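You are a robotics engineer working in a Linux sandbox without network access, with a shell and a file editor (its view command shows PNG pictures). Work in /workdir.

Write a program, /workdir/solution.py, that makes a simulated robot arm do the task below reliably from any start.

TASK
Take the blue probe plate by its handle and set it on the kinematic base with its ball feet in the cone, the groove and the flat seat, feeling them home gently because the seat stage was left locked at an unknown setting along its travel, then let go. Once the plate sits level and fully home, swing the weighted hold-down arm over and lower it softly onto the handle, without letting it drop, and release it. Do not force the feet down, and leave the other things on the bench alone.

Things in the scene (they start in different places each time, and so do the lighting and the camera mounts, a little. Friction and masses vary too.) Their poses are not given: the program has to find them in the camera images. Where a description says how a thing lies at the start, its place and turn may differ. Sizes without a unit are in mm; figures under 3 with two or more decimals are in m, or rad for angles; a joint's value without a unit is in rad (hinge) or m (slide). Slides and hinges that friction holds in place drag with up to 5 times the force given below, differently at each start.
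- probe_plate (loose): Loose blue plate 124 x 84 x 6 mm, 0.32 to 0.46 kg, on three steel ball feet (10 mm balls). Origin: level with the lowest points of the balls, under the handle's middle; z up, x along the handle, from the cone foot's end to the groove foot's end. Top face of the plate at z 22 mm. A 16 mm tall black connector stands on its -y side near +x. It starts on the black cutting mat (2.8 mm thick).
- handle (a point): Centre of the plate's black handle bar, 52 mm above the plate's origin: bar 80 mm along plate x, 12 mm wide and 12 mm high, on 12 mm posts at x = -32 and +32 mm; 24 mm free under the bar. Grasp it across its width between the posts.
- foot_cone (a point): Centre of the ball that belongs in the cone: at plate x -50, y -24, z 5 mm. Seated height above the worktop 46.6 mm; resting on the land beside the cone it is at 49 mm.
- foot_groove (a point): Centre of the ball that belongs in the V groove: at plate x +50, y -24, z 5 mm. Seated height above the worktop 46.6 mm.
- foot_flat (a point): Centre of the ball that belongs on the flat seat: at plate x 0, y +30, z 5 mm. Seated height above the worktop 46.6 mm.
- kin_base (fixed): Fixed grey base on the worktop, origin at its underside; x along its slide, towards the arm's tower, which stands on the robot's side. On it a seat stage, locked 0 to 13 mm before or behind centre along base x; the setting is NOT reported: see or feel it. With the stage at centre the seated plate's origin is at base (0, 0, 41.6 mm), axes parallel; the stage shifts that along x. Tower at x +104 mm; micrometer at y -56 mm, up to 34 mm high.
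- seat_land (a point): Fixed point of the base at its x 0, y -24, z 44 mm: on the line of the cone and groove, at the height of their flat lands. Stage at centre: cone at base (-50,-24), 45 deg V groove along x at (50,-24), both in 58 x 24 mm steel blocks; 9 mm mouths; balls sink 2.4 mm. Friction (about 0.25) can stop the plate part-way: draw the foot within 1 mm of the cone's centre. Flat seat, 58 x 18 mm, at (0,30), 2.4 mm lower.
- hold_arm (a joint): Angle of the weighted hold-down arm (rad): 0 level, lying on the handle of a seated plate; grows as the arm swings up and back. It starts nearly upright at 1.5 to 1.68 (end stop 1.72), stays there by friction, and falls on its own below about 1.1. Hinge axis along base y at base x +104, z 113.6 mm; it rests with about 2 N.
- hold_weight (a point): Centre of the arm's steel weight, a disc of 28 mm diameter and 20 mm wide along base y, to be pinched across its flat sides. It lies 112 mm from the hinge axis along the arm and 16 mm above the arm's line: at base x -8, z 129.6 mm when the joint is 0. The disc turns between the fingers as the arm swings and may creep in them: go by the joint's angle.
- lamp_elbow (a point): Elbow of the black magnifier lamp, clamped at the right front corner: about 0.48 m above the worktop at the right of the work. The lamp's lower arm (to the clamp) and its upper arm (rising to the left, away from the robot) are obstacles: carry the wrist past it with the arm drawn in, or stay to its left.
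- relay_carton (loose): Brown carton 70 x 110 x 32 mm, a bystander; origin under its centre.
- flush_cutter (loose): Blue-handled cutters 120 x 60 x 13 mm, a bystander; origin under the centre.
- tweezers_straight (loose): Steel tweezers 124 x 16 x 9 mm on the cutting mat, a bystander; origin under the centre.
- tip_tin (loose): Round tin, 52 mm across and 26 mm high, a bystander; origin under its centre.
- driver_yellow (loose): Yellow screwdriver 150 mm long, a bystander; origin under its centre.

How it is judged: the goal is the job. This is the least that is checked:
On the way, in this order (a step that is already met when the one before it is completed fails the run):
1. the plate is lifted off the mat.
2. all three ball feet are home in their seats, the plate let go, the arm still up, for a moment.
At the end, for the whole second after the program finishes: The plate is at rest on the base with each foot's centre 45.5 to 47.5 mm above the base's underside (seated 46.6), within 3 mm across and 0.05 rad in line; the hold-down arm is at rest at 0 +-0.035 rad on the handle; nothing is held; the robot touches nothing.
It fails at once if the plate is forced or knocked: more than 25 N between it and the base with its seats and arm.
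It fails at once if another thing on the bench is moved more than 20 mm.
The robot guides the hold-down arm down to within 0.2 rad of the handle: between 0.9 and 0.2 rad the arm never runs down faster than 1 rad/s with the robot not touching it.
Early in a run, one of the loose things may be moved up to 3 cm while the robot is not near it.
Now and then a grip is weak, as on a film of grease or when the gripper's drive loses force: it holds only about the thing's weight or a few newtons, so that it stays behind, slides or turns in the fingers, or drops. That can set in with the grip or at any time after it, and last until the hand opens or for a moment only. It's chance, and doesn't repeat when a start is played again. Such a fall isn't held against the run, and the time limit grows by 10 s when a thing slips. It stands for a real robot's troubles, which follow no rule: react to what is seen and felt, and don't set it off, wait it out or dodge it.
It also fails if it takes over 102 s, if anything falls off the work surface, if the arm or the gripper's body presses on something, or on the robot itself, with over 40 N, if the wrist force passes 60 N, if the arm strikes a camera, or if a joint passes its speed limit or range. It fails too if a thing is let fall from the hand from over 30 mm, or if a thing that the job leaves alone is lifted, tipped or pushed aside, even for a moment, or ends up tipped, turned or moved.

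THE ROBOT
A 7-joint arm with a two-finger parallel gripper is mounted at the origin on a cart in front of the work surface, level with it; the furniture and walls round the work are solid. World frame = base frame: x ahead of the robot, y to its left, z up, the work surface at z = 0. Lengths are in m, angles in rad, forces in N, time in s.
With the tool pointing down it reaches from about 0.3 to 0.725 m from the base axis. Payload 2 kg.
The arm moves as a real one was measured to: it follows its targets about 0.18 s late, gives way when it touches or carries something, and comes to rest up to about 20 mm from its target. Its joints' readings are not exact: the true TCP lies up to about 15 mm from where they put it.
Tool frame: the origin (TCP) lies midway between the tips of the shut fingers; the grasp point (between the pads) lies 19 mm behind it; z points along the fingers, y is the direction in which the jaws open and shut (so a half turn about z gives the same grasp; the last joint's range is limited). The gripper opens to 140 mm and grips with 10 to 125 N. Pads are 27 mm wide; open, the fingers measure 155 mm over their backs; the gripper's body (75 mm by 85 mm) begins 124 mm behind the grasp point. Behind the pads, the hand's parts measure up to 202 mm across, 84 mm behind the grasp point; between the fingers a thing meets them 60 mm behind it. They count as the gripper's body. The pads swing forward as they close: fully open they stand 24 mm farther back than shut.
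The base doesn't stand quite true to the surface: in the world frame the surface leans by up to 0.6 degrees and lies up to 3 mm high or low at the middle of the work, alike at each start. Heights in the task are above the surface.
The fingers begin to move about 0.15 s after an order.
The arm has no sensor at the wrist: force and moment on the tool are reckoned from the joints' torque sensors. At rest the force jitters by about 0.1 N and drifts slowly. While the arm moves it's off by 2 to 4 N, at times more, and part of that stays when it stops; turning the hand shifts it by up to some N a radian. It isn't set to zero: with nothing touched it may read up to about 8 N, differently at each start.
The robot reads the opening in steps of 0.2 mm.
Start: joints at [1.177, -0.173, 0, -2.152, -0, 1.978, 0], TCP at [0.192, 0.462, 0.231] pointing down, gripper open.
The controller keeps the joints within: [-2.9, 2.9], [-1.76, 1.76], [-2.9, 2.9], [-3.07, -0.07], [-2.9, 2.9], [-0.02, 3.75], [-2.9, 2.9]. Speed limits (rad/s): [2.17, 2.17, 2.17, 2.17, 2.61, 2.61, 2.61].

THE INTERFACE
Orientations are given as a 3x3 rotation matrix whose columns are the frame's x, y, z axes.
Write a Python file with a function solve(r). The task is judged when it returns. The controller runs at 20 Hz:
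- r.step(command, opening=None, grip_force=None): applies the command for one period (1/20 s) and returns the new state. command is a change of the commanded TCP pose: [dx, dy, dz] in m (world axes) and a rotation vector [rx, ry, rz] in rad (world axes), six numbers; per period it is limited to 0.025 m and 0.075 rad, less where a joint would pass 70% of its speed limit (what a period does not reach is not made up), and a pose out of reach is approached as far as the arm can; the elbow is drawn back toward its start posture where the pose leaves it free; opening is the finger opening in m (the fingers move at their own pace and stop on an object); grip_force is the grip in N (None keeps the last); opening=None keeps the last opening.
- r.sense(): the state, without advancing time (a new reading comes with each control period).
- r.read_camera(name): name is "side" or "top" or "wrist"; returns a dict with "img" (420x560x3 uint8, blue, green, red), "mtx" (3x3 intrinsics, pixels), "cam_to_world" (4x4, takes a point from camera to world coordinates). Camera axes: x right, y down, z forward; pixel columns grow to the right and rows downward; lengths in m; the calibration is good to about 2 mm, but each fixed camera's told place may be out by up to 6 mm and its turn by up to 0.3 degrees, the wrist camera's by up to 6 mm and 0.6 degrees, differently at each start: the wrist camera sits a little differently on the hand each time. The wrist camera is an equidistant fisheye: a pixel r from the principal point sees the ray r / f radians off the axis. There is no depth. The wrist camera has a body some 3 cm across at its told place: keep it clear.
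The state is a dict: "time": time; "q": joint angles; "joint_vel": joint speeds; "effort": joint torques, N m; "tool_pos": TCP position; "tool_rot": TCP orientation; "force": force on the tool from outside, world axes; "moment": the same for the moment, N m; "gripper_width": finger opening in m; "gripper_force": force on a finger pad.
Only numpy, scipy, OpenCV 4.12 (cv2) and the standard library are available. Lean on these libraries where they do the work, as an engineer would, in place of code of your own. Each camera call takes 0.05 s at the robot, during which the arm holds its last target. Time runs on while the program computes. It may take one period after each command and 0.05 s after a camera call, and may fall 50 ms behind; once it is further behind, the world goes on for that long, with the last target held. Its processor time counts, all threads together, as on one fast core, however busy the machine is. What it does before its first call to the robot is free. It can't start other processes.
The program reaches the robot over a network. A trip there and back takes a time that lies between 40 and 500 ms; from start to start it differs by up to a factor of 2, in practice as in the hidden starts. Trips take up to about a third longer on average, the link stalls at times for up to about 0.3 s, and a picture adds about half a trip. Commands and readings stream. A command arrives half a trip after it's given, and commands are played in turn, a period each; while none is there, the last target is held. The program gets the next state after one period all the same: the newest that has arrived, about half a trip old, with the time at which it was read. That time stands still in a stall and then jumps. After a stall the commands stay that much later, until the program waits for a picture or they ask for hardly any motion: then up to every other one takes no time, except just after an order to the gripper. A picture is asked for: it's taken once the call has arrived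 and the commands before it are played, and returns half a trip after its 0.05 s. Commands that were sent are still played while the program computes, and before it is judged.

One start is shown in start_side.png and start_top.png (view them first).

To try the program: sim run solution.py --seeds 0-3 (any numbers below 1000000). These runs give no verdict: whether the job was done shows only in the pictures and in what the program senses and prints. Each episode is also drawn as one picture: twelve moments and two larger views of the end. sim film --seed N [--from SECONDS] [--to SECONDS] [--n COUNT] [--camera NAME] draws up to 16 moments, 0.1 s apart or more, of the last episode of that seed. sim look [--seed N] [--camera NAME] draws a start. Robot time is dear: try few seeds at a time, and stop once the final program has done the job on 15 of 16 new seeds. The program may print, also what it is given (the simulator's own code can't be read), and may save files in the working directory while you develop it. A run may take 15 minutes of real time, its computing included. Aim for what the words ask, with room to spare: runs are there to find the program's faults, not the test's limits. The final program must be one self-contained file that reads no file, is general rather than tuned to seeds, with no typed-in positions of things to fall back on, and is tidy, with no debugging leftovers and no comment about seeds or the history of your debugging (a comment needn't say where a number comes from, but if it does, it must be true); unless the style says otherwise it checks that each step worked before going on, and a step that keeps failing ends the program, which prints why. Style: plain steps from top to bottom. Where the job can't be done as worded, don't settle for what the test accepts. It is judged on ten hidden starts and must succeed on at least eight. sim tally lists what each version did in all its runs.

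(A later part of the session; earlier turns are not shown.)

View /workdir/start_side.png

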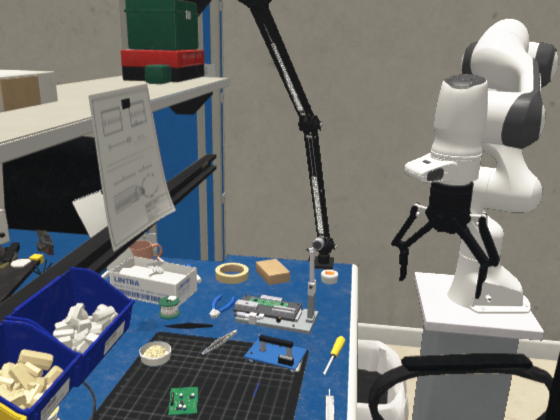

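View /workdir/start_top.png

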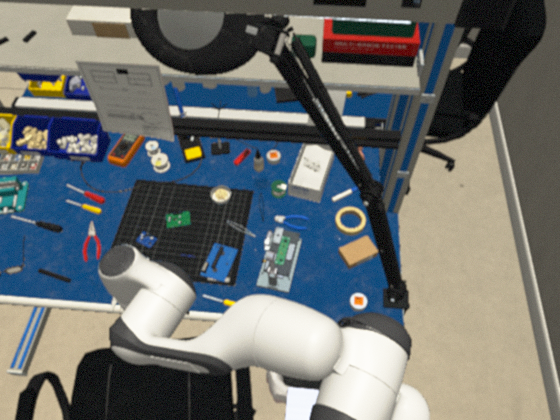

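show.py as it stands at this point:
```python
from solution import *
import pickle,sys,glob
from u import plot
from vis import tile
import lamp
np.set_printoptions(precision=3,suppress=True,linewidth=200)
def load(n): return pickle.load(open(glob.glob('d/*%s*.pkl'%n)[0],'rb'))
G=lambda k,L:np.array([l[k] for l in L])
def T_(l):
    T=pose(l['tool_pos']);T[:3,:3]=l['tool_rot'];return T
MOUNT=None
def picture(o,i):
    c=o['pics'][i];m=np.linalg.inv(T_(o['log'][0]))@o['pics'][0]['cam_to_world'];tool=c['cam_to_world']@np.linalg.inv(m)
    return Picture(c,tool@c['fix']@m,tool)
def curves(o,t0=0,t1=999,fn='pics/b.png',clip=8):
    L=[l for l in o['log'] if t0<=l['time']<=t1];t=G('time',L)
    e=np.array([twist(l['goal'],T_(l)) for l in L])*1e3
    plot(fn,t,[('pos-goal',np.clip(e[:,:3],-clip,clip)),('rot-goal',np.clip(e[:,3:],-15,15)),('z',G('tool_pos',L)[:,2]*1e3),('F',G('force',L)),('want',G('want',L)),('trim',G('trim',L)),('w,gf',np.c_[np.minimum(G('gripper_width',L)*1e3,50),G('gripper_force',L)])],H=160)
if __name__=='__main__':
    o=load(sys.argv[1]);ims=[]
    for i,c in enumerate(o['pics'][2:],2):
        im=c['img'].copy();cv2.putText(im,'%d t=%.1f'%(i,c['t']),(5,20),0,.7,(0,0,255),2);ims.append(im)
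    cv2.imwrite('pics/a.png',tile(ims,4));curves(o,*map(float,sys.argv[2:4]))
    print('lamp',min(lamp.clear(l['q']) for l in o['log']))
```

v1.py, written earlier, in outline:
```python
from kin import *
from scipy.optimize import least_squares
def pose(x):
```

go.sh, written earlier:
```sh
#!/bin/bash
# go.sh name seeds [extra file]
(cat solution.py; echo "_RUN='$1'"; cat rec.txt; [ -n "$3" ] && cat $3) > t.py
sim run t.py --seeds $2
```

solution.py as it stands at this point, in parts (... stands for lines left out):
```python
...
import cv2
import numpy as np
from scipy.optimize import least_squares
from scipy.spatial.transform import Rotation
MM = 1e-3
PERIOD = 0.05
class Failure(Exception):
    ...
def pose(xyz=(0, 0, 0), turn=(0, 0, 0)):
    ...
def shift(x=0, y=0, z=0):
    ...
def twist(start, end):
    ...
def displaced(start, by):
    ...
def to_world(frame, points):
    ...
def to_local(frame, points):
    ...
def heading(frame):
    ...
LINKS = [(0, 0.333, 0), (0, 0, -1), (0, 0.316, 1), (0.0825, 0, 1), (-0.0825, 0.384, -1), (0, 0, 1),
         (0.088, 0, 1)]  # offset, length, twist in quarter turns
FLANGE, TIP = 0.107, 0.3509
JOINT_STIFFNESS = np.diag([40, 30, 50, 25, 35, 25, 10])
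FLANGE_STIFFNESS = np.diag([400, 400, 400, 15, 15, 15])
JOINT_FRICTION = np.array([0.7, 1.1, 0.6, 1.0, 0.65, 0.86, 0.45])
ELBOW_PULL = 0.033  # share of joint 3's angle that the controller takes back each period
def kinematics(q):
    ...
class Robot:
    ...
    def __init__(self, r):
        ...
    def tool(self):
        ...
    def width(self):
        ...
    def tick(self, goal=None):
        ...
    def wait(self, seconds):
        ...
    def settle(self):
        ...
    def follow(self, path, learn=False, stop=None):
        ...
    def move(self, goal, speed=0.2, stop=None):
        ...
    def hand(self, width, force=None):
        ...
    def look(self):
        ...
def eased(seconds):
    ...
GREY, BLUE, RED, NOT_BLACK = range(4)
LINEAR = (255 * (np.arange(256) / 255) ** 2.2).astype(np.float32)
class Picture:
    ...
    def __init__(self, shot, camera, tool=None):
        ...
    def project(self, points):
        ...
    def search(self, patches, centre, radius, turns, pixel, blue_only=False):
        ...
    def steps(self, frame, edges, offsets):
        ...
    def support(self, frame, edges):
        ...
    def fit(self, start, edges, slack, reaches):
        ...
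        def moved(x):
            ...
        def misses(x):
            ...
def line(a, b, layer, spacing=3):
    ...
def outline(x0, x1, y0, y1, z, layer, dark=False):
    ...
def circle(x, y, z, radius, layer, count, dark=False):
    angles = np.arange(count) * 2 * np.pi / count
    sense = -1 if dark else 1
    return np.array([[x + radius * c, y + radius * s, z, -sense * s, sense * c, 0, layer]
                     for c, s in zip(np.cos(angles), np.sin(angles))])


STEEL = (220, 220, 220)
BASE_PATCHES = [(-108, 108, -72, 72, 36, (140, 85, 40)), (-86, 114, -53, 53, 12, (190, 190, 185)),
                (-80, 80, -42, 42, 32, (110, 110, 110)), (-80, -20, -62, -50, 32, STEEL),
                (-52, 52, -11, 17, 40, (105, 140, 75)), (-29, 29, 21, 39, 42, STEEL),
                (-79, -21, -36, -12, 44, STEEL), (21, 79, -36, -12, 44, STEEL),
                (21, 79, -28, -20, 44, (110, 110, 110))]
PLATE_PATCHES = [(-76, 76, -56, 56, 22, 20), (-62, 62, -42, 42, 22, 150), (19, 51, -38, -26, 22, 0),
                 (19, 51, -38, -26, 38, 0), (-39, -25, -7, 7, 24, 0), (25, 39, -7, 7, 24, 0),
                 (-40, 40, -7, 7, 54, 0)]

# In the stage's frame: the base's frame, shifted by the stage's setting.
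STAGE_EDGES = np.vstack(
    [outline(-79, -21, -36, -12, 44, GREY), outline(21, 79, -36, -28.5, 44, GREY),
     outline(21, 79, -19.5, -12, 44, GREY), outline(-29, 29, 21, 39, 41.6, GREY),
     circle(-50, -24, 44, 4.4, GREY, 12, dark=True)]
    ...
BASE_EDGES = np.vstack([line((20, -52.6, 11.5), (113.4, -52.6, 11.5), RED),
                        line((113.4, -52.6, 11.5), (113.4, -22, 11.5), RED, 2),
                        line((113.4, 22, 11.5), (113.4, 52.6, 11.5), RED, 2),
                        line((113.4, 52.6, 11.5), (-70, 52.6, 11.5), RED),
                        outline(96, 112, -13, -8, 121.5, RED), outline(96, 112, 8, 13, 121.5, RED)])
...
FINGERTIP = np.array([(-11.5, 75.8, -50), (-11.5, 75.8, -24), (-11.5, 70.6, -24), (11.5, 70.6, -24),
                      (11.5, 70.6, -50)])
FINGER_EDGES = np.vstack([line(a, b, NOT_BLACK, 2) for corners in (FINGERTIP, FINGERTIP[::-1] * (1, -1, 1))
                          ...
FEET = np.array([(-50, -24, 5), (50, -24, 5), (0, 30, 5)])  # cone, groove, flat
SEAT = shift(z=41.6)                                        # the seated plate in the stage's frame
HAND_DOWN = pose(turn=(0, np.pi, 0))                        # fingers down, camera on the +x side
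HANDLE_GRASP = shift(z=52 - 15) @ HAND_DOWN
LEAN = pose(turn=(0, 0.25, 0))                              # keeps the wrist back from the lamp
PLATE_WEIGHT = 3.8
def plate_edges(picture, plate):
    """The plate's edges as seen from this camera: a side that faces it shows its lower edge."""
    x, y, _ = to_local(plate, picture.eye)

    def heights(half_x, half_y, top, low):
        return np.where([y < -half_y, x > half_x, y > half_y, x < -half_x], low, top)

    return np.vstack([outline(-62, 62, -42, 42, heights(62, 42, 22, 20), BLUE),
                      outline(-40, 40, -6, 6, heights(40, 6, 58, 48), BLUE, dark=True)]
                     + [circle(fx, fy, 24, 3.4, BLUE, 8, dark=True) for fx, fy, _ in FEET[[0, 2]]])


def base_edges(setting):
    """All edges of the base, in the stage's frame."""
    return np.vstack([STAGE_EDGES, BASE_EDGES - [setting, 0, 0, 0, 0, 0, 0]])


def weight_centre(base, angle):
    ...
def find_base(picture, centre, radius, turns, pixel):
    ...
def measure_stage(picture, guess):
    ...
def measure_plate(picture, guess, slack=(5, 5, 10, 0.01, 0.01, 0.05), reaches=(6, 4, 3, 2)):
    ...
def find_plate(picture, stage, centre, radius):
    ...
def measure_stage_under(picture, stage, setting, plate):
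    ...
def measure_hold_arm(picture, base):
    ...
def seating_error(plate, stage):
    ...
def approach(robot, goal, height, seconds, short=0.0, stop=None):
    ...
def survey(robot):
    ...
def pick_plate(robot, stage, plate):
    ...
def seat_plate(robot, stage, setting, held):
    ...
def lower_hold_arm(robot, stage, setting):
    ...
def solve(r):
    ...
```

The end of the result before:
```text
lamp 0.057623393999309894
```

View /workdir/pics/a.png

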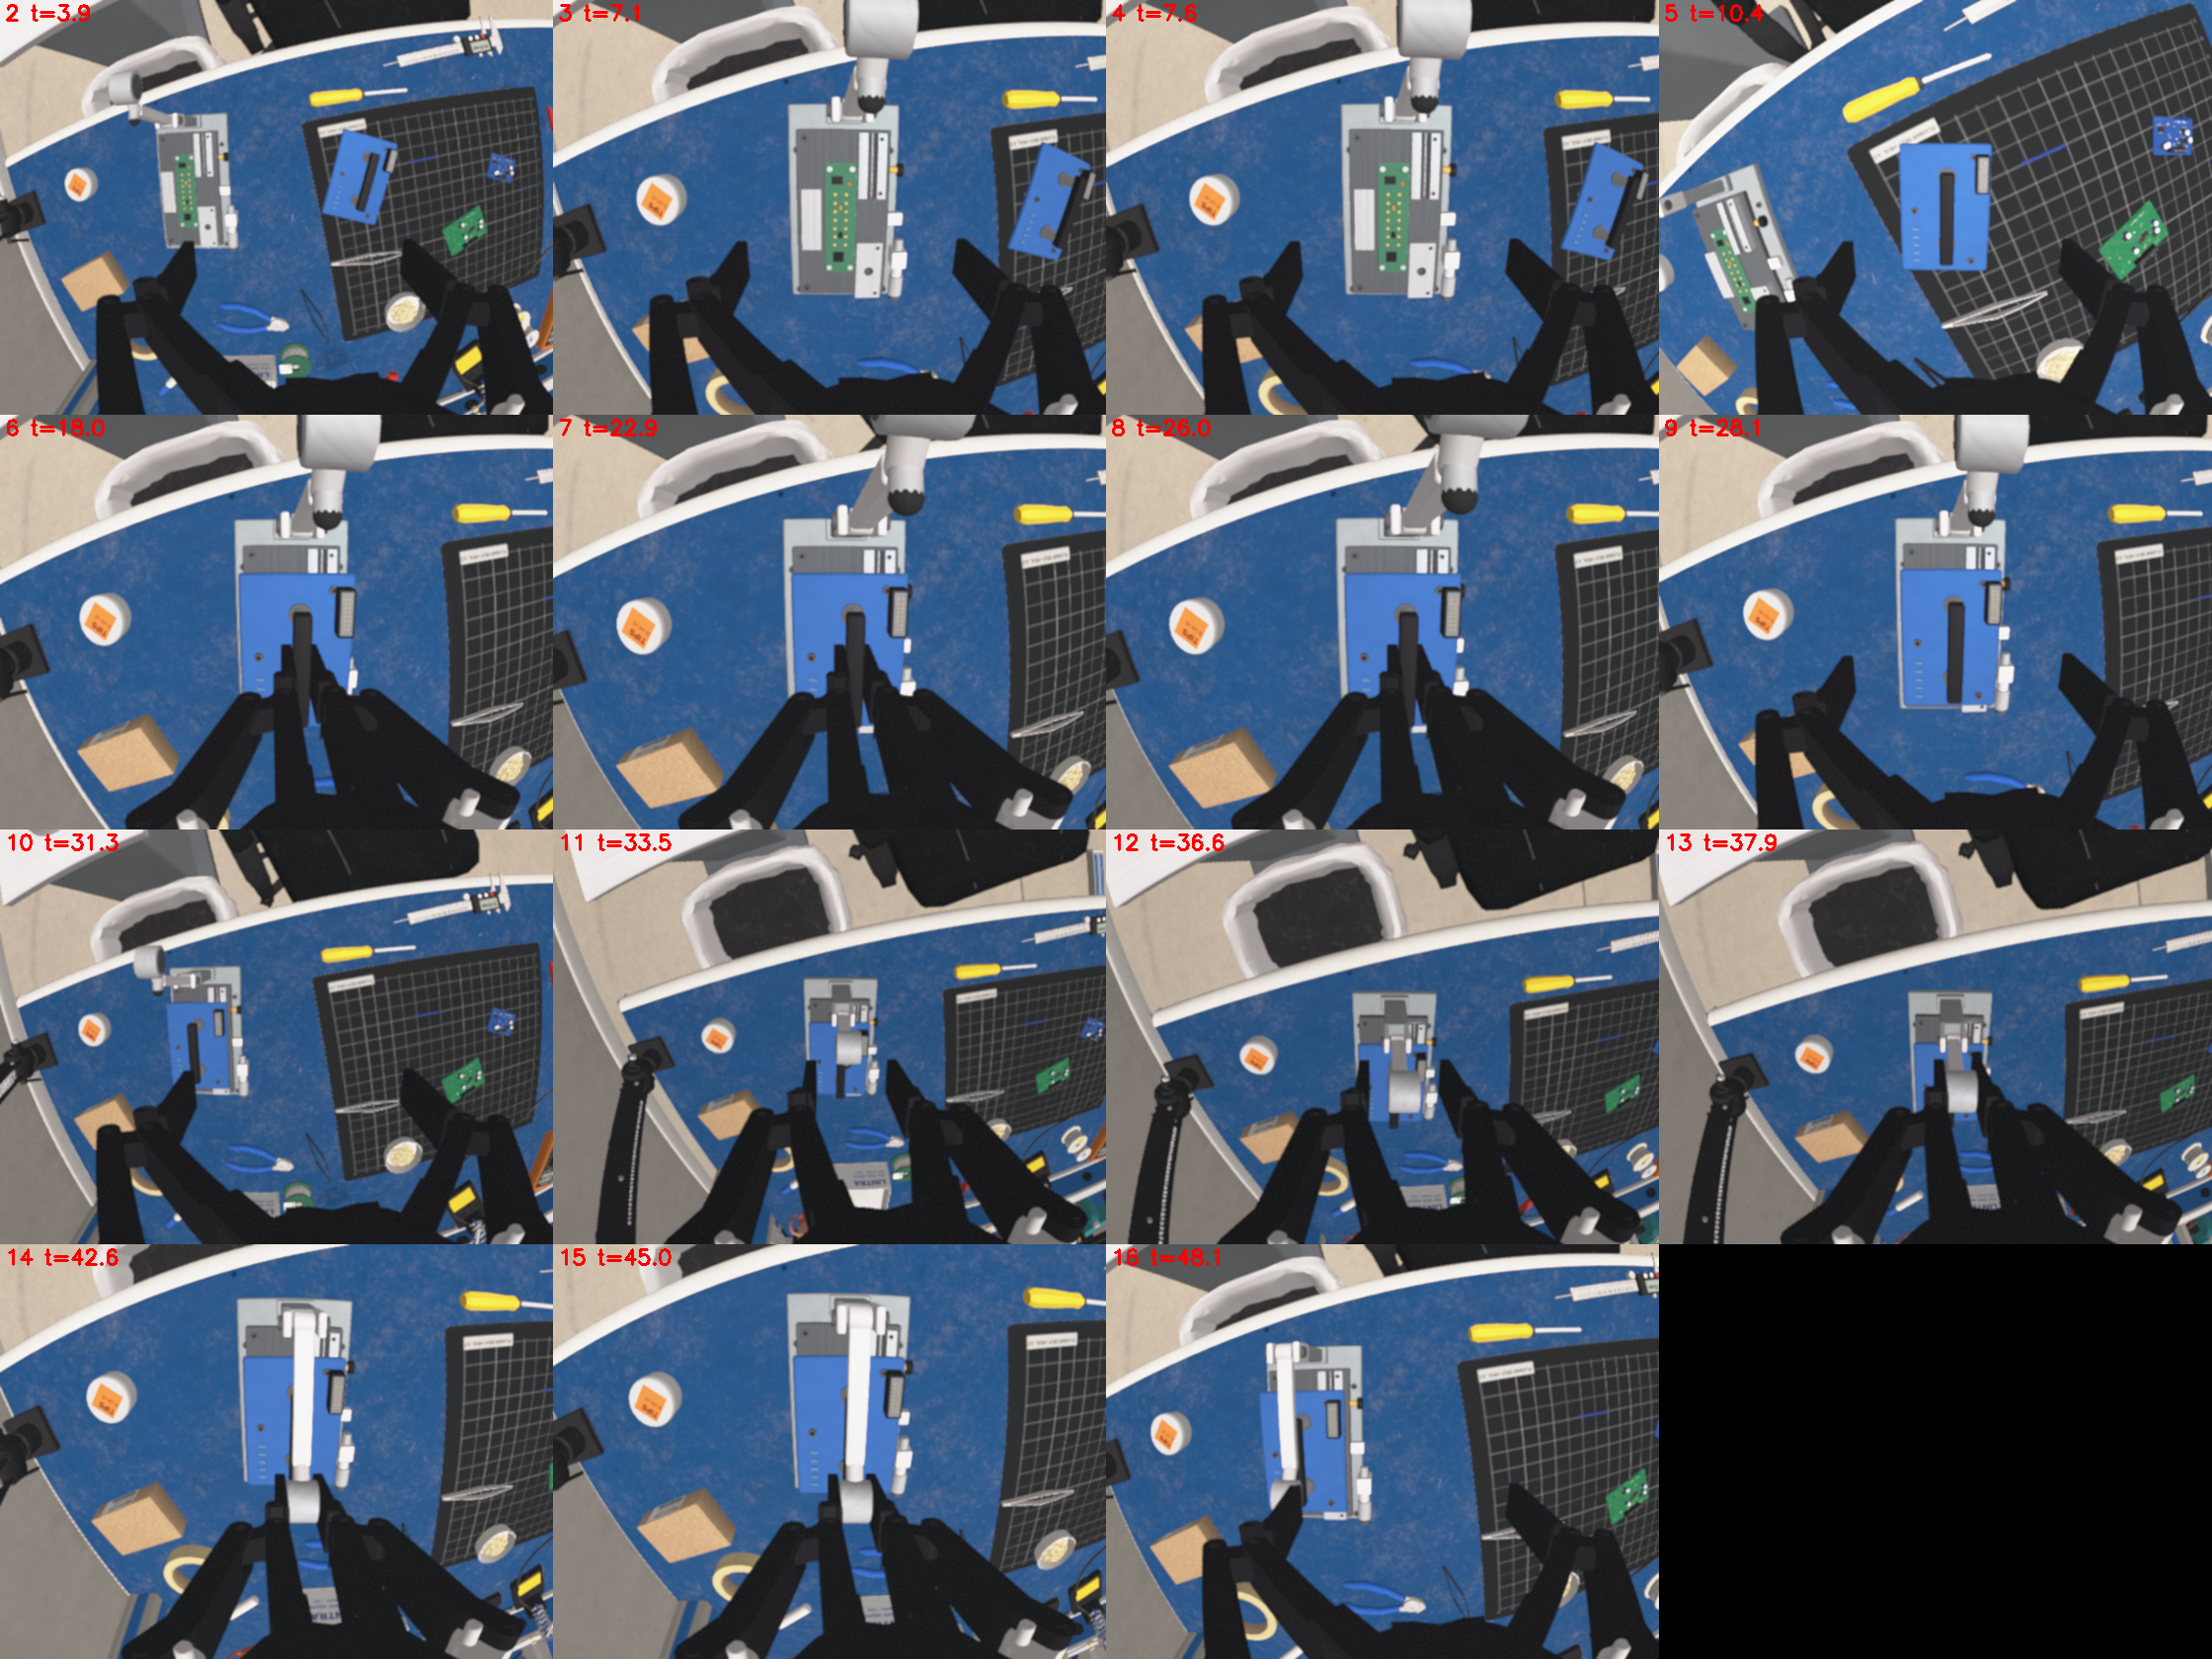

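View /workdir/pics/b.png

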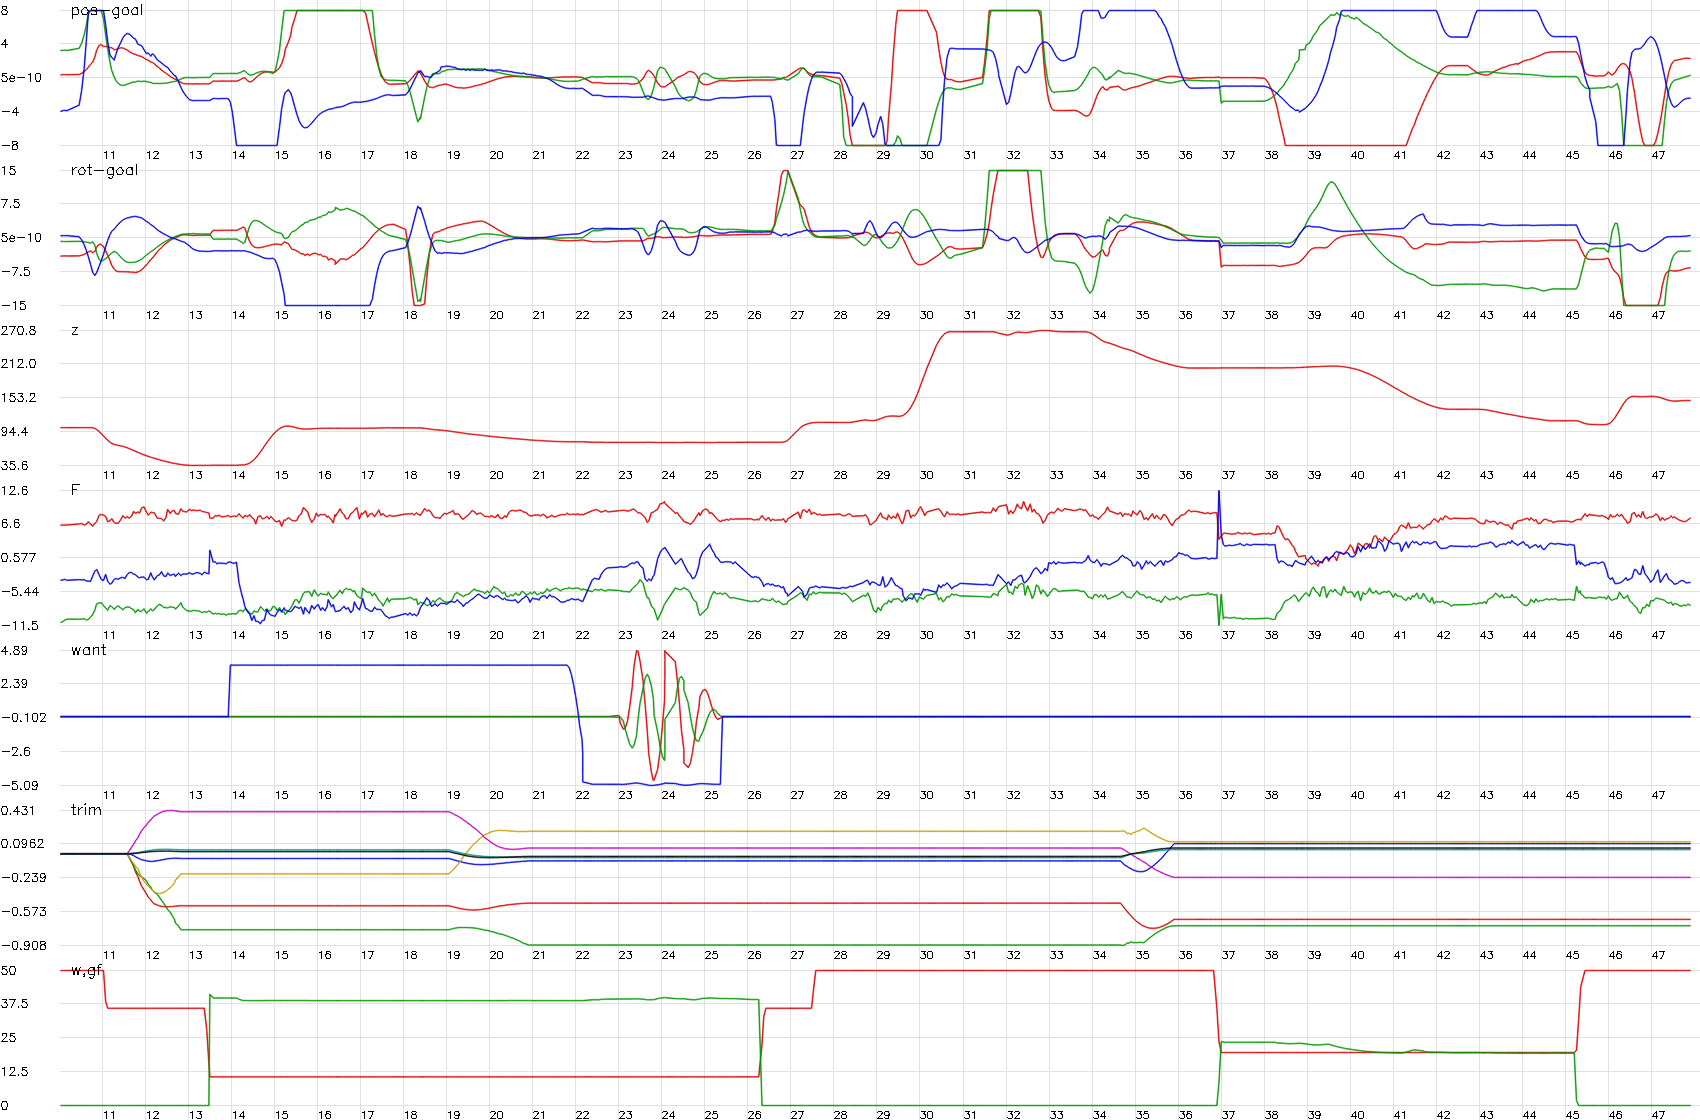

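```bash
cd /workdir; cat > v8.py <<'E'
from show import *
import solution
from v1 import orthoT
o=load('a_');print=__builtins__.print
solution.print=lambda *a:None
stage=pose((.505538,.179037,.002029));stage[:3,:3]=Rotation.from_euler('xyz',[.006,.018,2.865]).as_matrix();se=8.13
P={i:picture(o,i) for i in range(2,17)}
views=[]
for i in (9,10,11,12,14,15,16):
    st=stage
    for reach in ((8,5,3,2),(3,2)):
        p=P[i];E=base_edges(se);pl=st@SEAT
        eye,pts=to_local(pl,p.eye),to_local(pl,to_world(st,E[:,:3]));th=pts+(eye-pts)*(20-pts[:,2:])/(eye[2]-pts[:,2:])
        st,a=p.fit(st,E[(np.abs(th[:,:2])>(65,47)).any(1)],(3,3,3,.005,.005,.005),reach)
    print(i,st[:3,3]*1e3,Rotation.from_matrix(st[:3,:3]).as_euler('xyz'),a);views.append((p,st@SEAT))
pickle.dump([v[1] for v in views],open('d/seated.pkl','wb'))
ims=[orthoT(dict(img=p.image,mtx=p.mtx,cam_to_world=p.camera),T,z,-75,75,-55,55,.25) for p,T in (views[0],views[4],views[6]) for z in (22,46,58)]
cv2.imwrite('pics/a.png',tile(ims,3))
E
python3 v8.py
```

View /workdir/pics/a.png

```text
9 [505.493 178.964   2.052] [0.007 0.02  2.865] 0.8728323699421965
10 [502.485 179.192   4.376] [0.005 0.013 2.863] 0.8851351351351351
11 [504.754 180.134   3.42 ] [-0.004  0.002  2.866] 0.8363636363636363
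12 [504.253 180.203   3.415] [-0.004  0.004  2.864] 0.7962962962962963
14 [505.734 181.595   1.713] [-0.003  0.011  2.865] 0.8636363636363636
15 [505.612 181.663   1.606] [-0.002  0.011  2.865] 0.8484848484848485
16 [503.16  180.129   3.204] [0.006 0.015 2.864] 0.8767123287671232
```

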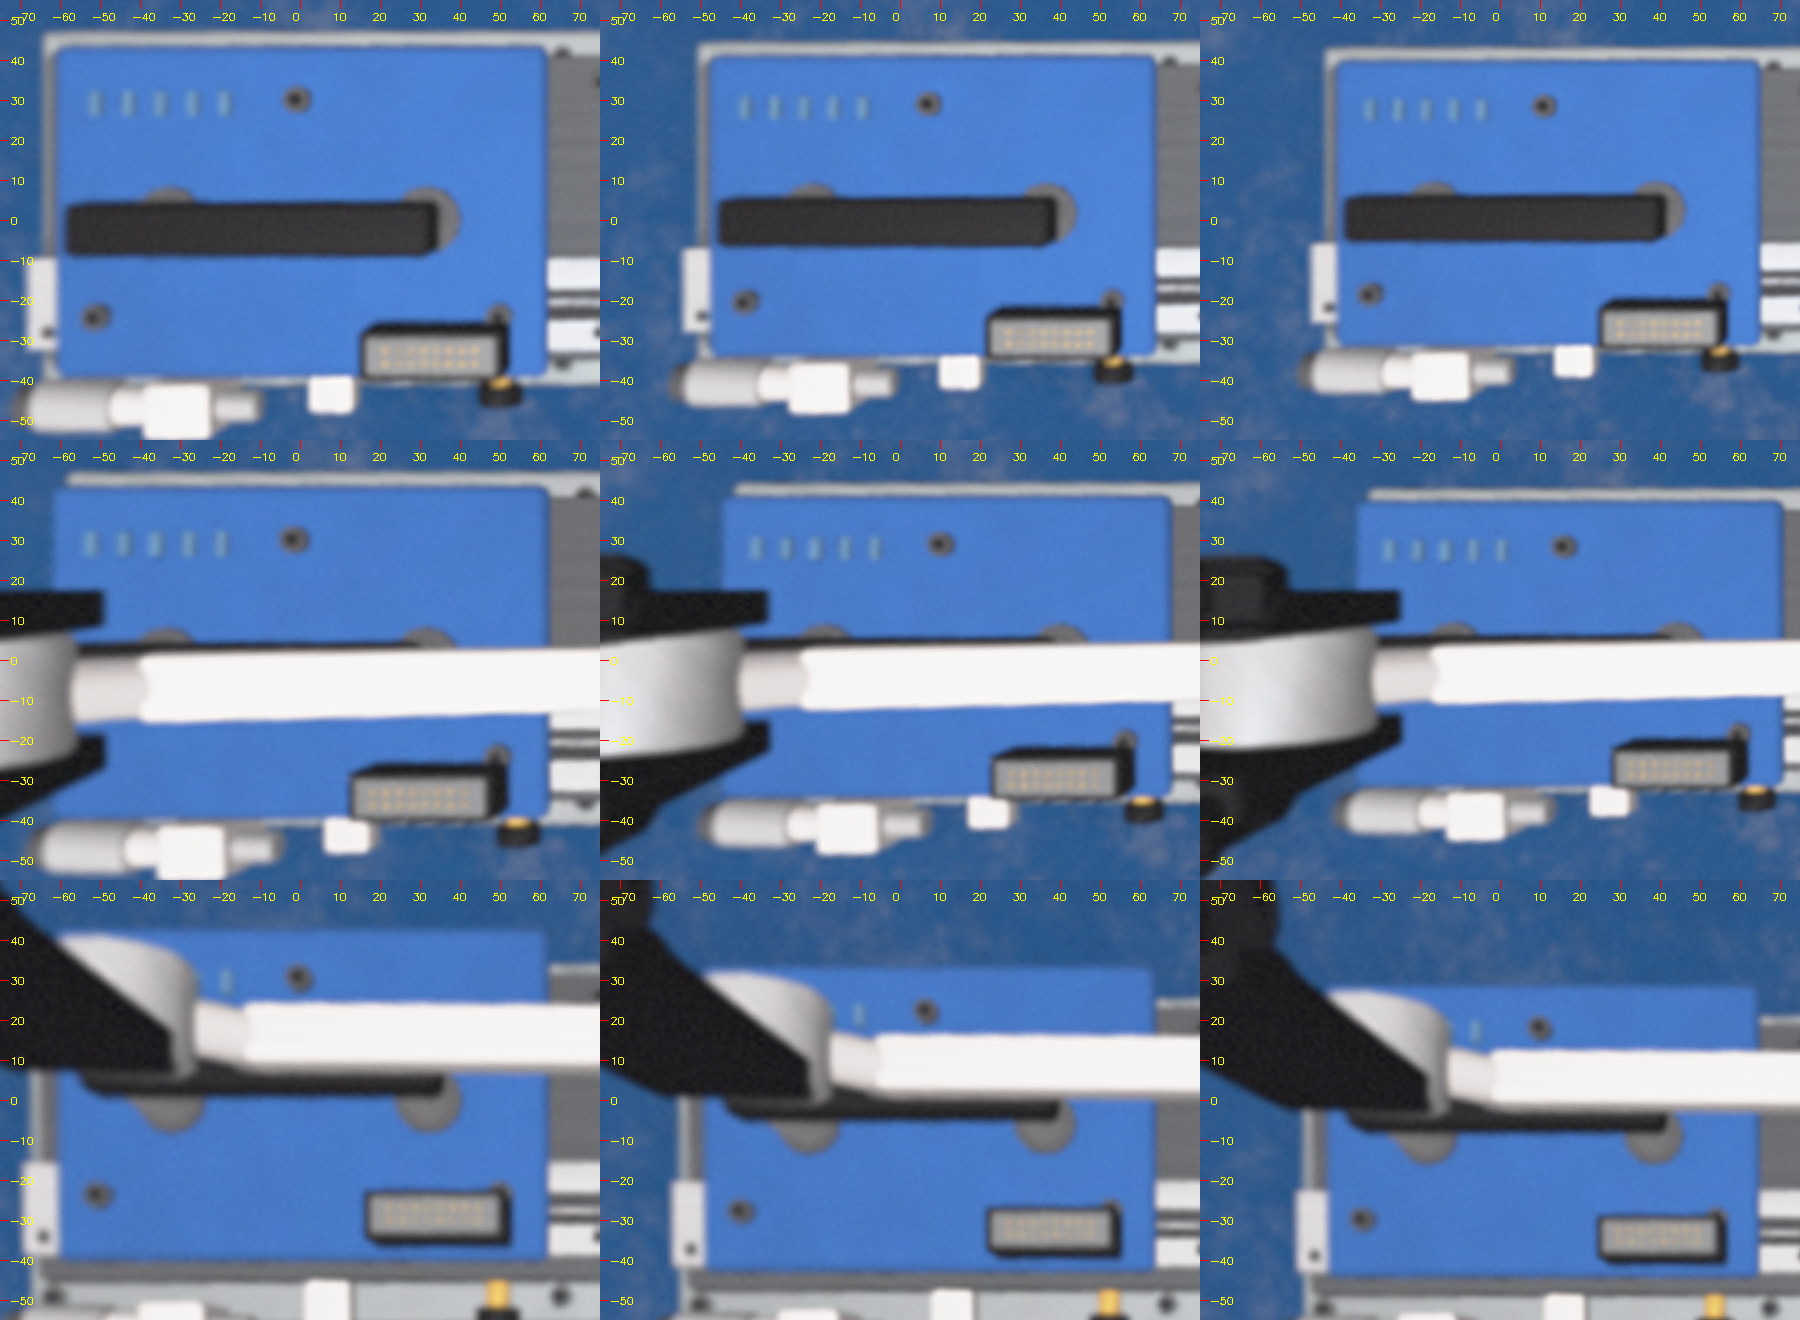

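```bash
cd /workdir; cat > v9.py <<'E'
from show import *
o=load('a_');I=(9,10,11,12,14,15,16);P=[picture(o,i) for i in I];Ts=pickle.load(open('d/seated.pkl','rb'))
def ol(x0,x1,y0,y1,z,dark,n):
    c=[(x0,y0),(x1,y0),(x1,y1),(x0,y1),(x0,y0)]
    e=np.vstack([line((*a,h),(*b,h),BLUE,np.hypot(a[0]-b[0],a[1]-b[1])/k) for a,b,h,k in zip(c,c[1:],z,n*2)]);e[:,3:6]*=-1 if dark else 1;return e
def model(D,p,T):
    x,y,_=to_local(T,p.eye)
    h=lambda hx,hy,t,l:np.where([y<-hy,x>hx,y>hy,x<-hx],l,t)
    return np.vstack([ol(-D['lx'],D['lx'],2-D['ly'],2+D['ly'],h(62,42,D['zt'],D['zb']),0,(40,28)),ol(-D['hx'],D['hx'],-D['hy'],D['hy'],h(40,6,D['ht'],D['hb']),1,(26,4))]+[circle(fx,fy,D['sz'],D['sr'],BLUE,8,True) for fx,fy,_ in FEET[[0,2]]]+[circle(fx,0,D['pz'],D['pr'],BLUE,16,True) for fx in(-32,32)])
D=dict(x=0,y=0,a=0,lx=62,ly=42,zt=21.5,zb=20,hx=40,hy=6,ht=58,hb=47,sz=24,sr=3.3,pz=23,pr=8)
keys=list(D);d=d0=np.array([D[k] for k in keys],float)
PT=lambda D,T:T@pose((D['x']*MM,D['y']*MM,0),(0,0,D['a']/100))
def meas(p,T,E,reach):
    offsets=np.arange(-reach,reach+.1,.5);uv,n,fall=p.steps(T,E,offsets);k=fall[:,1:-1].argmax(1)+1;a,b,c=(fall[np.arange(len(k)),k+j] for j in(-1,0,1))
    return uv+(offsets[k]+.25*(a-c)/np.minimum(a-2*b+c,-1e-6))[:,None]*n,n,(b>10)&(b>a)&(b>c)
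for reach in (3,2,2):
    D=dict(zip(keys,d));M=[meas(p,PT(D,T),model(D,p,T),reach) for p,T in zip(P,Ts)]
    def f(x):
        D=dict(zip(keys,x))
        return np.concatenate([((p.project(to_world(PT(D,T),model(D,p,T)[:,:3]))-m[0])*m[1]).sum(1)*m[2] for p,T,m in zip(P,Ts,M)]+[(x-d0)*.05])
    s=least_squares(f,d,loss='cauchy',f_scale=.3);d=s.x
print({k:round(float(v),2) for k,v in zip(keys,d)})
R=s.fun[:-len(d)].reshape(len(I),-1);idx=np.cumsum([0,40,28,40,28,26,4,26,4,8,8,16,16])
print('      -y    +x    +y    -x | h-y h+x h+y h-x | s s p p')
for i in range(len(I)): print(I[i],np.array([np.median(R[i,a:b][M[i][2][a:b]]) if M[i][2][a:b].sum()>2 else np.nan for a,b in zip(idx,idx[1:])]).round(2),to_local(Ts[i],P[i].eye).round())
E
python3 v9.py
```

```text
{'x': 0.13, 'y': -0.02, 'a': 0.1, 'lx': 61.23, 'ly': 41.38, 'zt': 21.89, 'zb': 19.15, 'hx': 40.59, 'hy': 6.14, 'ht': 55.29, 'hb': 48.42, 'sz': 24.48, 'sr': 3.41, 'pz': 23.63, 'pr': 8.46}
      -y    +x    +y    -x | h-y h+x h+y h-x | s s p p
9 [ 0.32  0.15  0.07  0.17 -0.29   nan  0.23 -0.09  0.22  0.01  0.11 -0.03] [ 86.  18. 286.]
10 [ 0.03 -0.02  0.65  0.25 -0.1    nan  0.2    nan -0.19 -0.1  -0.01 -0.1 ] [ 129. -102.  442.]
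11 [-0.12  0.12 -0.06 -0.16 -0.15   nan  0.44  0.83 -0.01 -0.04  0.12  0.09] [267.  17. 412.]
12 [-0.26  0.04 -0.04 -0.13 -0.08   nan  0.1   1.17 -0.12  0.11  0.13  0.03] [261.  15. 350.]
14 [-0.12  0.1   0.02 -0.36   nan   nan  0.02   nan  0.54 -0.03  0.02 -0.07] [123.  18. 278.]
15 [-0.19 -0.26 -0.02 -0.43   nan   nan  0.04   nan   nan  0.3   0.01  0.  ] [118.  18. 258.]
16 [-0.17 -0.21  0.94  0.39  0.01   nan   nan   nan -0.05 -0.17  0.06 -0.06] [ 85. -74. 323.]
```

```bash
cd /workdir; python3 - <<'E'
s=open('solution.py').read()
a=s.index('    return np.vstack([outline(-62, 62');b=s.index('def base_edges')
s=s[:a]+'''    return np.vstack([outline(-61.3, 61.3, -39.4, 43.4, heights(62, 42, 21.9, 19.2), BLUE),
                      outline(-40.4, 40.4, -6.1, 6.1, heights(40, 6, 55.5, 48.4), BLUE, dark=True),
                      circle(32, 0, 23.6, 8.45, BLUE, 16, dark=True)]
                     + [circle(fx, fy, 24.5, 3.4, BLUE, 8, dark=True) for fx, fy, _ in FEET[[0, 2]]])


'''+s[b:]
s=s.replace("(-76, 76, -56, 56, 22, 20), (-62, 62, -42, 42, 22, 150)","(-76, 76, -54, 58, 22, 20), (-62, 62, -40, 44, 22, 150)")
open('solution.py','w').write(s)
E
cat > v10.py <<'E'
from show import *
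o=load('a_');P={i:picture(o,i) for i in range(2,17)}
stage=pose((.505538,.179037,.002029));stage[:3,:3]=Rotation.from_euler('xyz',[.006,.018,2.865]).as_matrix();se=8.13
eul=lambda T:np.r_[T[:3,3]*1e3,Rotation.from_matrix(T[:3,:3]).as_euler('xyz')*1e3].round(1)
pl=find_plate(P[5],stage,(.555,.416,.002),45);held=np.linalg.inv(HANDLE_GRASP)
ims=[]
for i in (6,7,8):
    print('--',i);pl,a=measure_plate(P[i],P[i].tool@held,(3,3,2,.01,.02,.02));print('held',eul(np.linalg.inv(P[i].tool@np.linalg.inv(HANDLE_GRASP))@pl))
    st=measure_stage_under(P[i],stage,se,pl);seating_error(pl,st)
for i in (9,10,11,14,16):
    print('--',i);pl,a=measure_plate(P[i],stage@SEAT);st=measure_stage_under(P[i],pl@np.linalg.inv(SEAT),se,pl);seating_error(pl,st)
curves(o,18,27,clip=3)
E
python3 v10.py
```

View /workdir/pics/b.png

```text
plate [553.29  418.704   4.792] [-0.004  0.011  2.616] 0.8793103448275862
-- 6
plate [503.599 181.958  68.475] [-0.021  0.03   2.863] 0.49137931034482757
held [  0.1  -1.8   4.4 -22.5  13.1   3.7]
stage under [505.446 178.747   1.739] [0.007 0.019 2.862] 0.8395061728395061
feet [[1.47, -2.02, 26.37], [1.46, -1.89, 25.34], [1.38, -1.98, 24.36]]
-- 7
plate [503.844 182.136  43.515] [-0.035  0.015  2.868] 0.4870689655172414
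held [ -0.1  -1.5   4.6 -17.8  20.8   2.9]
stage under [505.081 179.081   1.591] [0.009 0.019 2.866] 0.8165680473372781
feet [[1.22, -2.07, 1.21], [1.22, -1.93, 1.62], [1.16, -2.05, -0.94]]
-- 8
plate [504.236 182.007  43.588] [-0.035  0.016  2.866] 0.49137931034482757
held [ -0.1  -1.4   4.7 -16.1  22.2   1.6]
stage under [504.95  179.138   1.376] [0.008 0.017 2.866] 0.8081395348837209
feet [[0.73, -1.97, 1.64], [0.73, -1.98, 1.73], [0.74, -2.02, -0.65]]
-- 9
plate [505.024 179.401  42.664] [0.005 0.021 2.865] 0.8793103448275862
stage under [505.503 178.962   1.988] [0.007 0.02  2.865] 0.8670520231213873
feet [[-0.22, -0.02, -0.84], [-0.22, 0.01, -0.92], [-0.24, -0.01, -0.97]]
-- 10
plate [502.566 179.471  43.251] [-0.013  0.018  2.865] 0.8362068965517241
stage under [502.528 179.198   4.257] [0.005 0.014 2.863] 0.8851351351351351
feet [[-0.44, -0.05, -1.96], [-0.44, 0.06, -2.41], [-0.51, -0.0, -3.14]]
-- 11
plate [503.748 180.343  46.574] [-0.01  -0.004  2.865] 0.6379310344827587
stage under [504.689 180.167   3.479] [-0.004  0.002  2.866] 0.8363636363636363
feet [[0.82, -0.02, 1.35], [0.82, -0.1, 1.93], [0.87, -0.06, 1.31]]
-- 14
plate [505.381 181.716  43.378] [-0.005  0.015  2.866] 0.603448275862069
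stage under [505.743 181.62    1.78 ] [-0.003  0.012  2.865] 0.8977272727272727
feet [[-0.07, -0.14, 0.23], [-0.07, -0.04, -0.11], [-0.13, -0.09, -0.08]]
-- 16
plate [502.831 180.796  42.934] [-0.01   0.023  2.865] 0.6810344827586207
stage under [503.187 180.125   3.203] [0.005 0.017 2.865] 0.8698630136986302
feet [[-0.09, -0.3, -1.2], [-0.09, -0.22, -1.81], [-0.13, -0.27, -2.31]]
```

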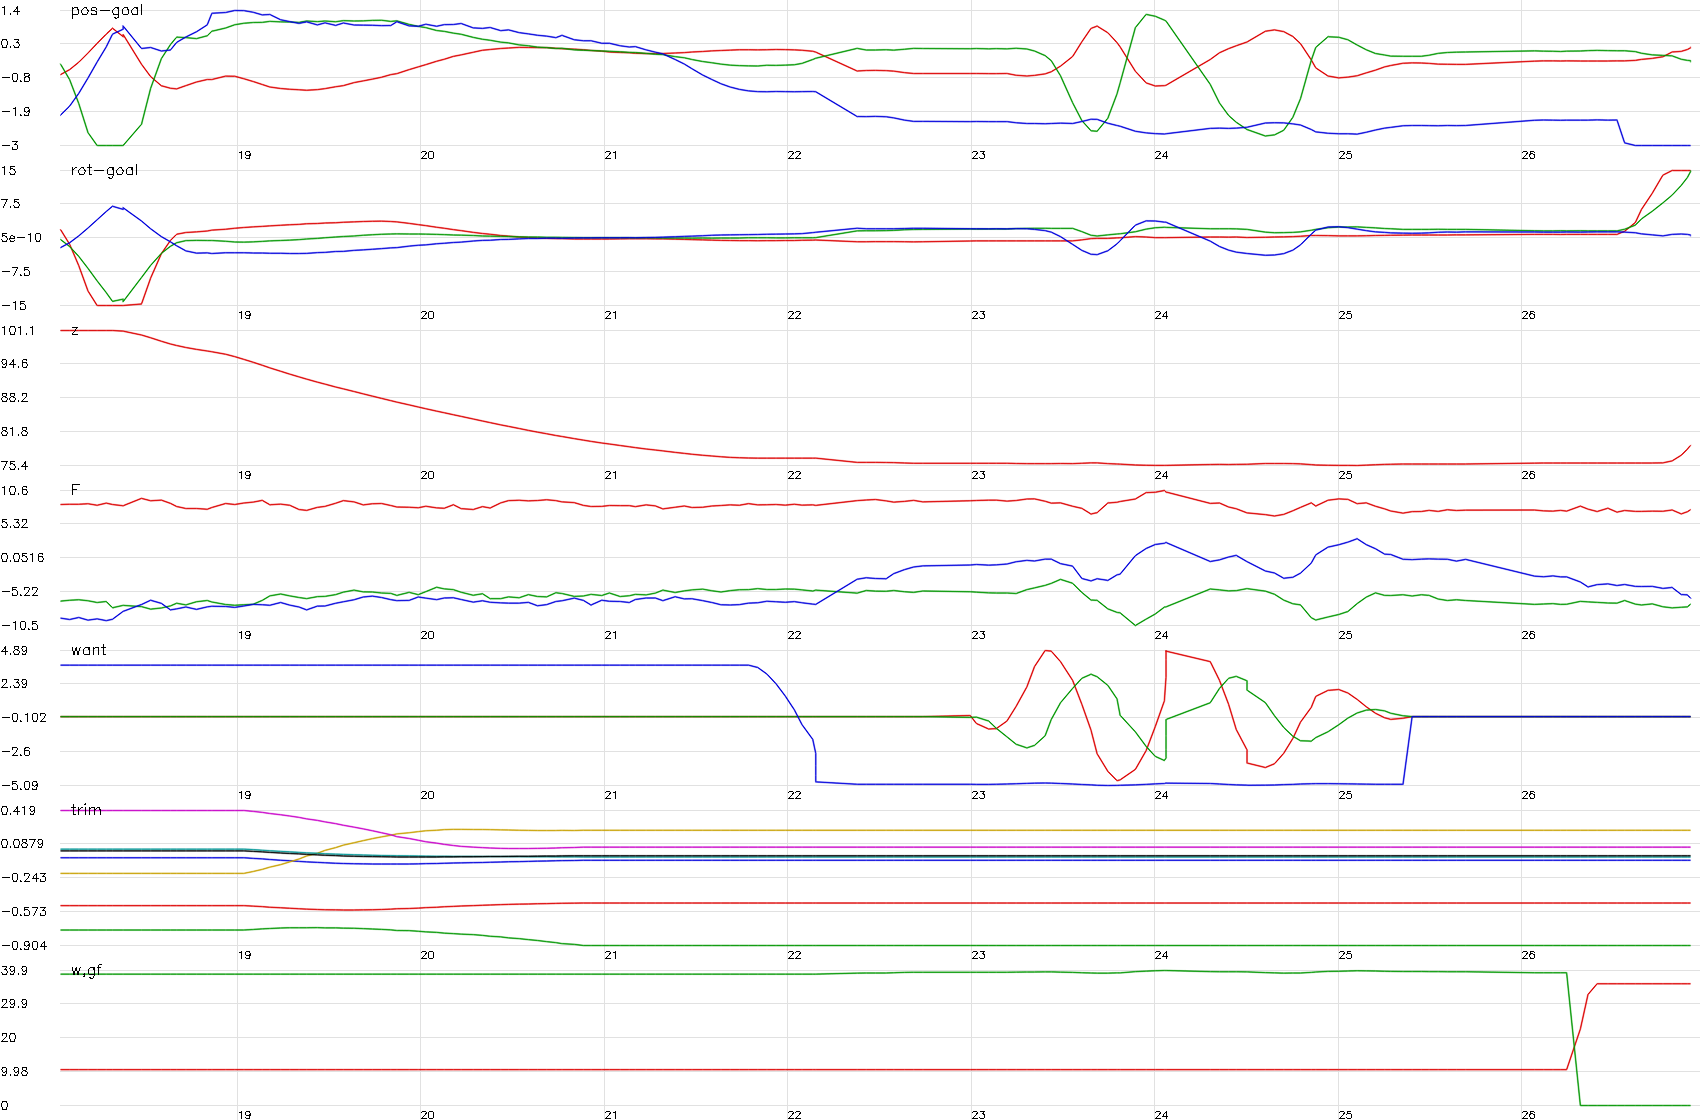

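```bash
cd /workdir; cat > x1.txt <<'E'
def _solve(r):
    robot=Robot(r)
    stage,setting,plate=survey(robot)
    held=pick_plate(robot,stage,plate)
    robot.move(stage @ SEAT @ shift(z=25) @ np.linalg.inv(held), speed=0.13)
    global print
    pr=print; print=lambda *a:None
    def see(tag):
        nonlocal held
        p=robot.look(); pl,a=measure_plate(p,p.tool@held,(3,3,2,.01,.02,.02),(4,2,2)); st=measure_stage_under(p,stage,setting,pl)
        off=to_local(st@SEAT,to_world(pl,FEET))-FEET; k=to_local(stage@SEAT,to_world(p.tool@held,FEET))-FEET
        pr(tag,'seen',off[0,:2].round(2),off[1,1].round(2),off[:,2].round(1),'kin',k[0,:2].round(2),k[1,1].round(2),k[:,2].round(1),'F',robot.state['force'].round(1))
        return p,pl,st
    p,pl,stage=see('hover'); held=np.linalg.inv(p.tool)@pl
    pr('held',to_local(np.linalg.inv(HANDLE_GRASP),held[:3,3]),Rotation.from_matrix((HANDLE_GRASP@held)[:3,:3]).as_rotvec())
    for dx,mode in ((0,'draw'),(2,'draw'),(-2,'draw'),(2,'circle'),(-2,'circle'),(3,'draw'),(-3,'draw')):
        robot.force=np.array([0,0,PLATE_WEIGHT]); robot.lever=np.zeros(3)
        approach(robot,stage@SEAT@shift(dx,0,abs(dx)*.7)@np.linalg.inv(held),18,2.5,short=2)
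        robot.way[:]=0
        robot.lever=to_world(robot.goal@held,(-10,-5,5))-robot.goal[:3,3]
        for u in eased(0.5):
            robot.force=np.array([0,0,PLATE_WEIGHT-u*(PLATE_WEIGHT+8)]); robot.tick()
        see('%s %s pressed'%(dx,mode))
        if mode=='circle':
            for t in np.arange(0,2,PERIOD):
                size=4*min(1,t/.3,(2-t)/1.)
                robot.force=stage[:3,:3]@[size*np.cos(t*2*np.pi/.5),size*np.sin(t*2*np.pi/.5)*.6,-8]; robot.tick()
        else:
            _,J,_=kinematics(robot.q)
            for sgn in ((-1,1) if dx>=0 else (1,-1)):
                robot.way=.85*np.sign(np.linalg.pinv(J)@np.r_[sgn*stage[:3,0],0,0,0]);robot.way[[4,6]]=0
                for u in np.minimum(np.linspace(0,2,14),1):
                    robot.force=stage[:3,:3]@[2.5*sgn*u,0,-8]; robot.tick()
                robot.wait(.2)
                k=to_local(stage@SEAT,to_world(robot.tool@held,FEET))-FEET; pr('   push',sgn,k[0,:2].round(2),k[1,1].round(2),k[:,2].round(1),robot.state['force'].round(1))
            robot.way[:]=0
        robot.force=np.array([0,0,-8.]); see('   after')
    robot.force=np.zeros(3);robot.wait(.3);robot.hand(36);robot.wait(.5)
    robot.move(stage@SEAT@shift(z=30)@HANDLE_GRASP);robot.hand(140);robot.wait(.3)
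    p=robot.look();pl,a=measure_plate(p,stage@SEAT);st=measure_stage_under(p,stage,setting,pl);print=pr;seating_error(pl,st)
E
./go.sh b 1 x1.txt
```

```text
seed 1: ran (65.12 s, 0.43 s of it while the program computed)
  peaks (forces smoothed over 0.04 s; joint_speed as a share of its limit): {'wrist_N': 8.13, 'joint_speed': 0.23}
  printed:
    3.3 [2] stage [525.468 253.67    7.137] [ 0.004  0.004 -2.956] -6.100 0.870
    3.3 [2] plate [555.78  387.469   7.382] [-0.001  0.017 -3.072] 0.866
    6.5 [3] fingers [-0.889  2.978 -9.227] 0.463
    7.0 [4] stage [528.929 256.194  -3.164] [ 0.009  0.018 -2.951] -5.133 0.956
    9.2 [5] plate [553.794 391.293  -2.335] [ 0.003  0.022 -3.072] 0.849
    11.9 [5] grasp miss [ 0.257  0.153  2.654 -0.198 -0.455  0.106]
    12.7 [5] width 10.600 41.503
    16.0 [6] hover seen [0.03 1.72] 1.980 [23.3 23.2 23. ] kin [-0.46  0.77] 0.770 [23.7 23.6 23.6] F [-4.2 -3.1 -5.2]
    16.0 [6] held [0.627 1.08  1.972] [-0.004 -0.001  0.002]
    20.0 [7] 0 draw pressed seen [ 0.5  -0.14] 0.090 [-1.6 -1.6 -1.9] kin [1.36 0.71] 0.680 [-2.6 -2.2 -2.3] F [-2.7 -2.2  3.9]
    20.9 [7]    push -1 [0.4  0.44] 0.410 [-2.7 -2.3 -2.4] [-7.2 -3.   5. ]
    21.8 [7]    push 1 [0.94 0.19] 0.220 [-2.9 -2.5 -2.6] [-2.7 -3.6  6.8]
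    22.3 [8]    after seen [ 0.05 -0.23] -0.030 [-1.8 -1.7 -1.8] kin [0.86 0.23] 0.250 [-2.9 -2.5 -2.6] F [-3.4 -3.1  6.6]
    26.4 [9] 2 draw pressed seen [2.7  0.88] 0.840 [-0.3 -0.9 -0.9] kin [4.17 1.24] 1.310 [-1.8 -1.1 -1.3] F [-2.5 -1.4  3.2]
    27.3 [9]    push -1 [0.36 0.29] 0.350 [-2.7 -2.2 -2.4] [-8.8 -3.7  4.9]
    28.2 [9]    push 1 [0.99 0.12] 0.230 [-2.9 -2.5 -2.6] [-2.2 -2.2  4.9]
    28.7 [10]    after seen [ 0.1  -0.23] -0.020 [-2.  -1.7 -1.9] kin [0.86 0.09] 0.190 [-2.8 -2.5 -2.6] F [-3.6 -3.   5.3]
    32.8 [11] -2 draw pressed seen [ 0.07 -0.39] 0.160 [-1.5 -1.5 -1.7] kin [1.14 0.48] 0.810 [-2.9 -2.1 -2.2] F [-3.4 -1.4  3.7]
    33.7 [11]    push 1 [1.02 0.29] 0.650 [-3.  -2.3 -2.5] [-4.5 -2.7  6.9]
    34.6 [11]    push -1 [0.43 0.28] 0.620 [-2.8 -2.1 -2.2] [-8.  -4.   5.3]
    35.2 [12]    after seen [ 0.01 -0.38] 0.120 [-1.7 -1.4 -1.8] kin [0.51 0.3 ] 0.640 [-2.8 -2.2 -2.3] F [-7.4 -3.8  5.9]
    39.4 [13] 2 circle pressed seen [2.84 0.89] 0.920 [ 0.  -0.9 -0.8] kin [4.31 1.3 ] 1.410 [-1.6 -0.9 -1.1] F [-2.1 -1.8  4.2]
    41.9 [14]    after seen [ 0.07 -0.33] -0.040 [-1.3 -1.6 -1.5] kin [0.74 0.01] 0.160 [-2.4 -2.6 -2.5] F [-3.9 -2.3  4.7]
    46.0 [15] -2 circle pressed seen [ 0.08 -0.33] 0.190 [-1.5 -1.4 -1.7] kin [1.19 0.52] 0.810 [-2.9 -2.  -2.2] F [-2.6 -2.   1.8]
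    48.5 [16]    after seen [ 0.09 -0.35] 0.110 [-1.6 -1.4 -1.6] kin [0.73 0.19] 0.510 [-2.9 -2.2 -2.4] F [-5.3 -3.8  5.6]
    52.6 [17] 3 draw pressed seen [4.25 1.04] 1.130 [ 0.3 -0.7 -0.5] kin [5.67 1.56] 1.670 [-1.2 -0.4 -0.6] F [-4.4 -4.   5.4]
    53.5 [17]    push -1 [1.4  0.63] 0.700 [-2.5 -1.9 -2. ] [-5.2 -1.9  1.7]
    54.4 [17]    push 1 [1.02 0.16] 0.280 [-2.8 -2.5 -2.6] [-3.  -2.1  4.8]
    54.9 [18]    after seen [ 0.17 -0.26] -0.040 [-1.7 -1.6 -1.7] kin [0.89 0.11] 0.230 [-2.8 -2.5 -2.6] F [-3.9 -2.9  5.1]
    59.0 [19] -3 draw pressed seen [-0.1  -0.39] 0.170 [-1.6 -1.5 -1.7] kin [1.03 0.32] 0.640 [-3.  -1.9 -2.2] F [-2.8 -2.2  2.1]
    59.9 [19]    push 1 [1.07 0.32] 0.650 [-3.1 -2.1 -2.4] [-3.4 -2.5  5.6]
    60.8 [19]    push -1 [0.45 0.38] 0.670 [-2.8 -1.9 -2.2] [-7.4 -3.9  3.6]
    61.5 [20]    after seen [-0.02 -0.39] 0.250 [-1.6 -1.2 -1.6] kin [0.53 0.4 ] 0.690 [-2.9 -1.9 -2.2] F [-7.2 -3.8  4.4]
    63.7 [21] feet [[0.03, 0.02, -1.37], [0.02, 0.04, -0.88], [0.01, 0.03, -1.06]]
    saved b_74386
seed 1 drawn, picture: /workdir/pics/film_5_1.png
1 run
```

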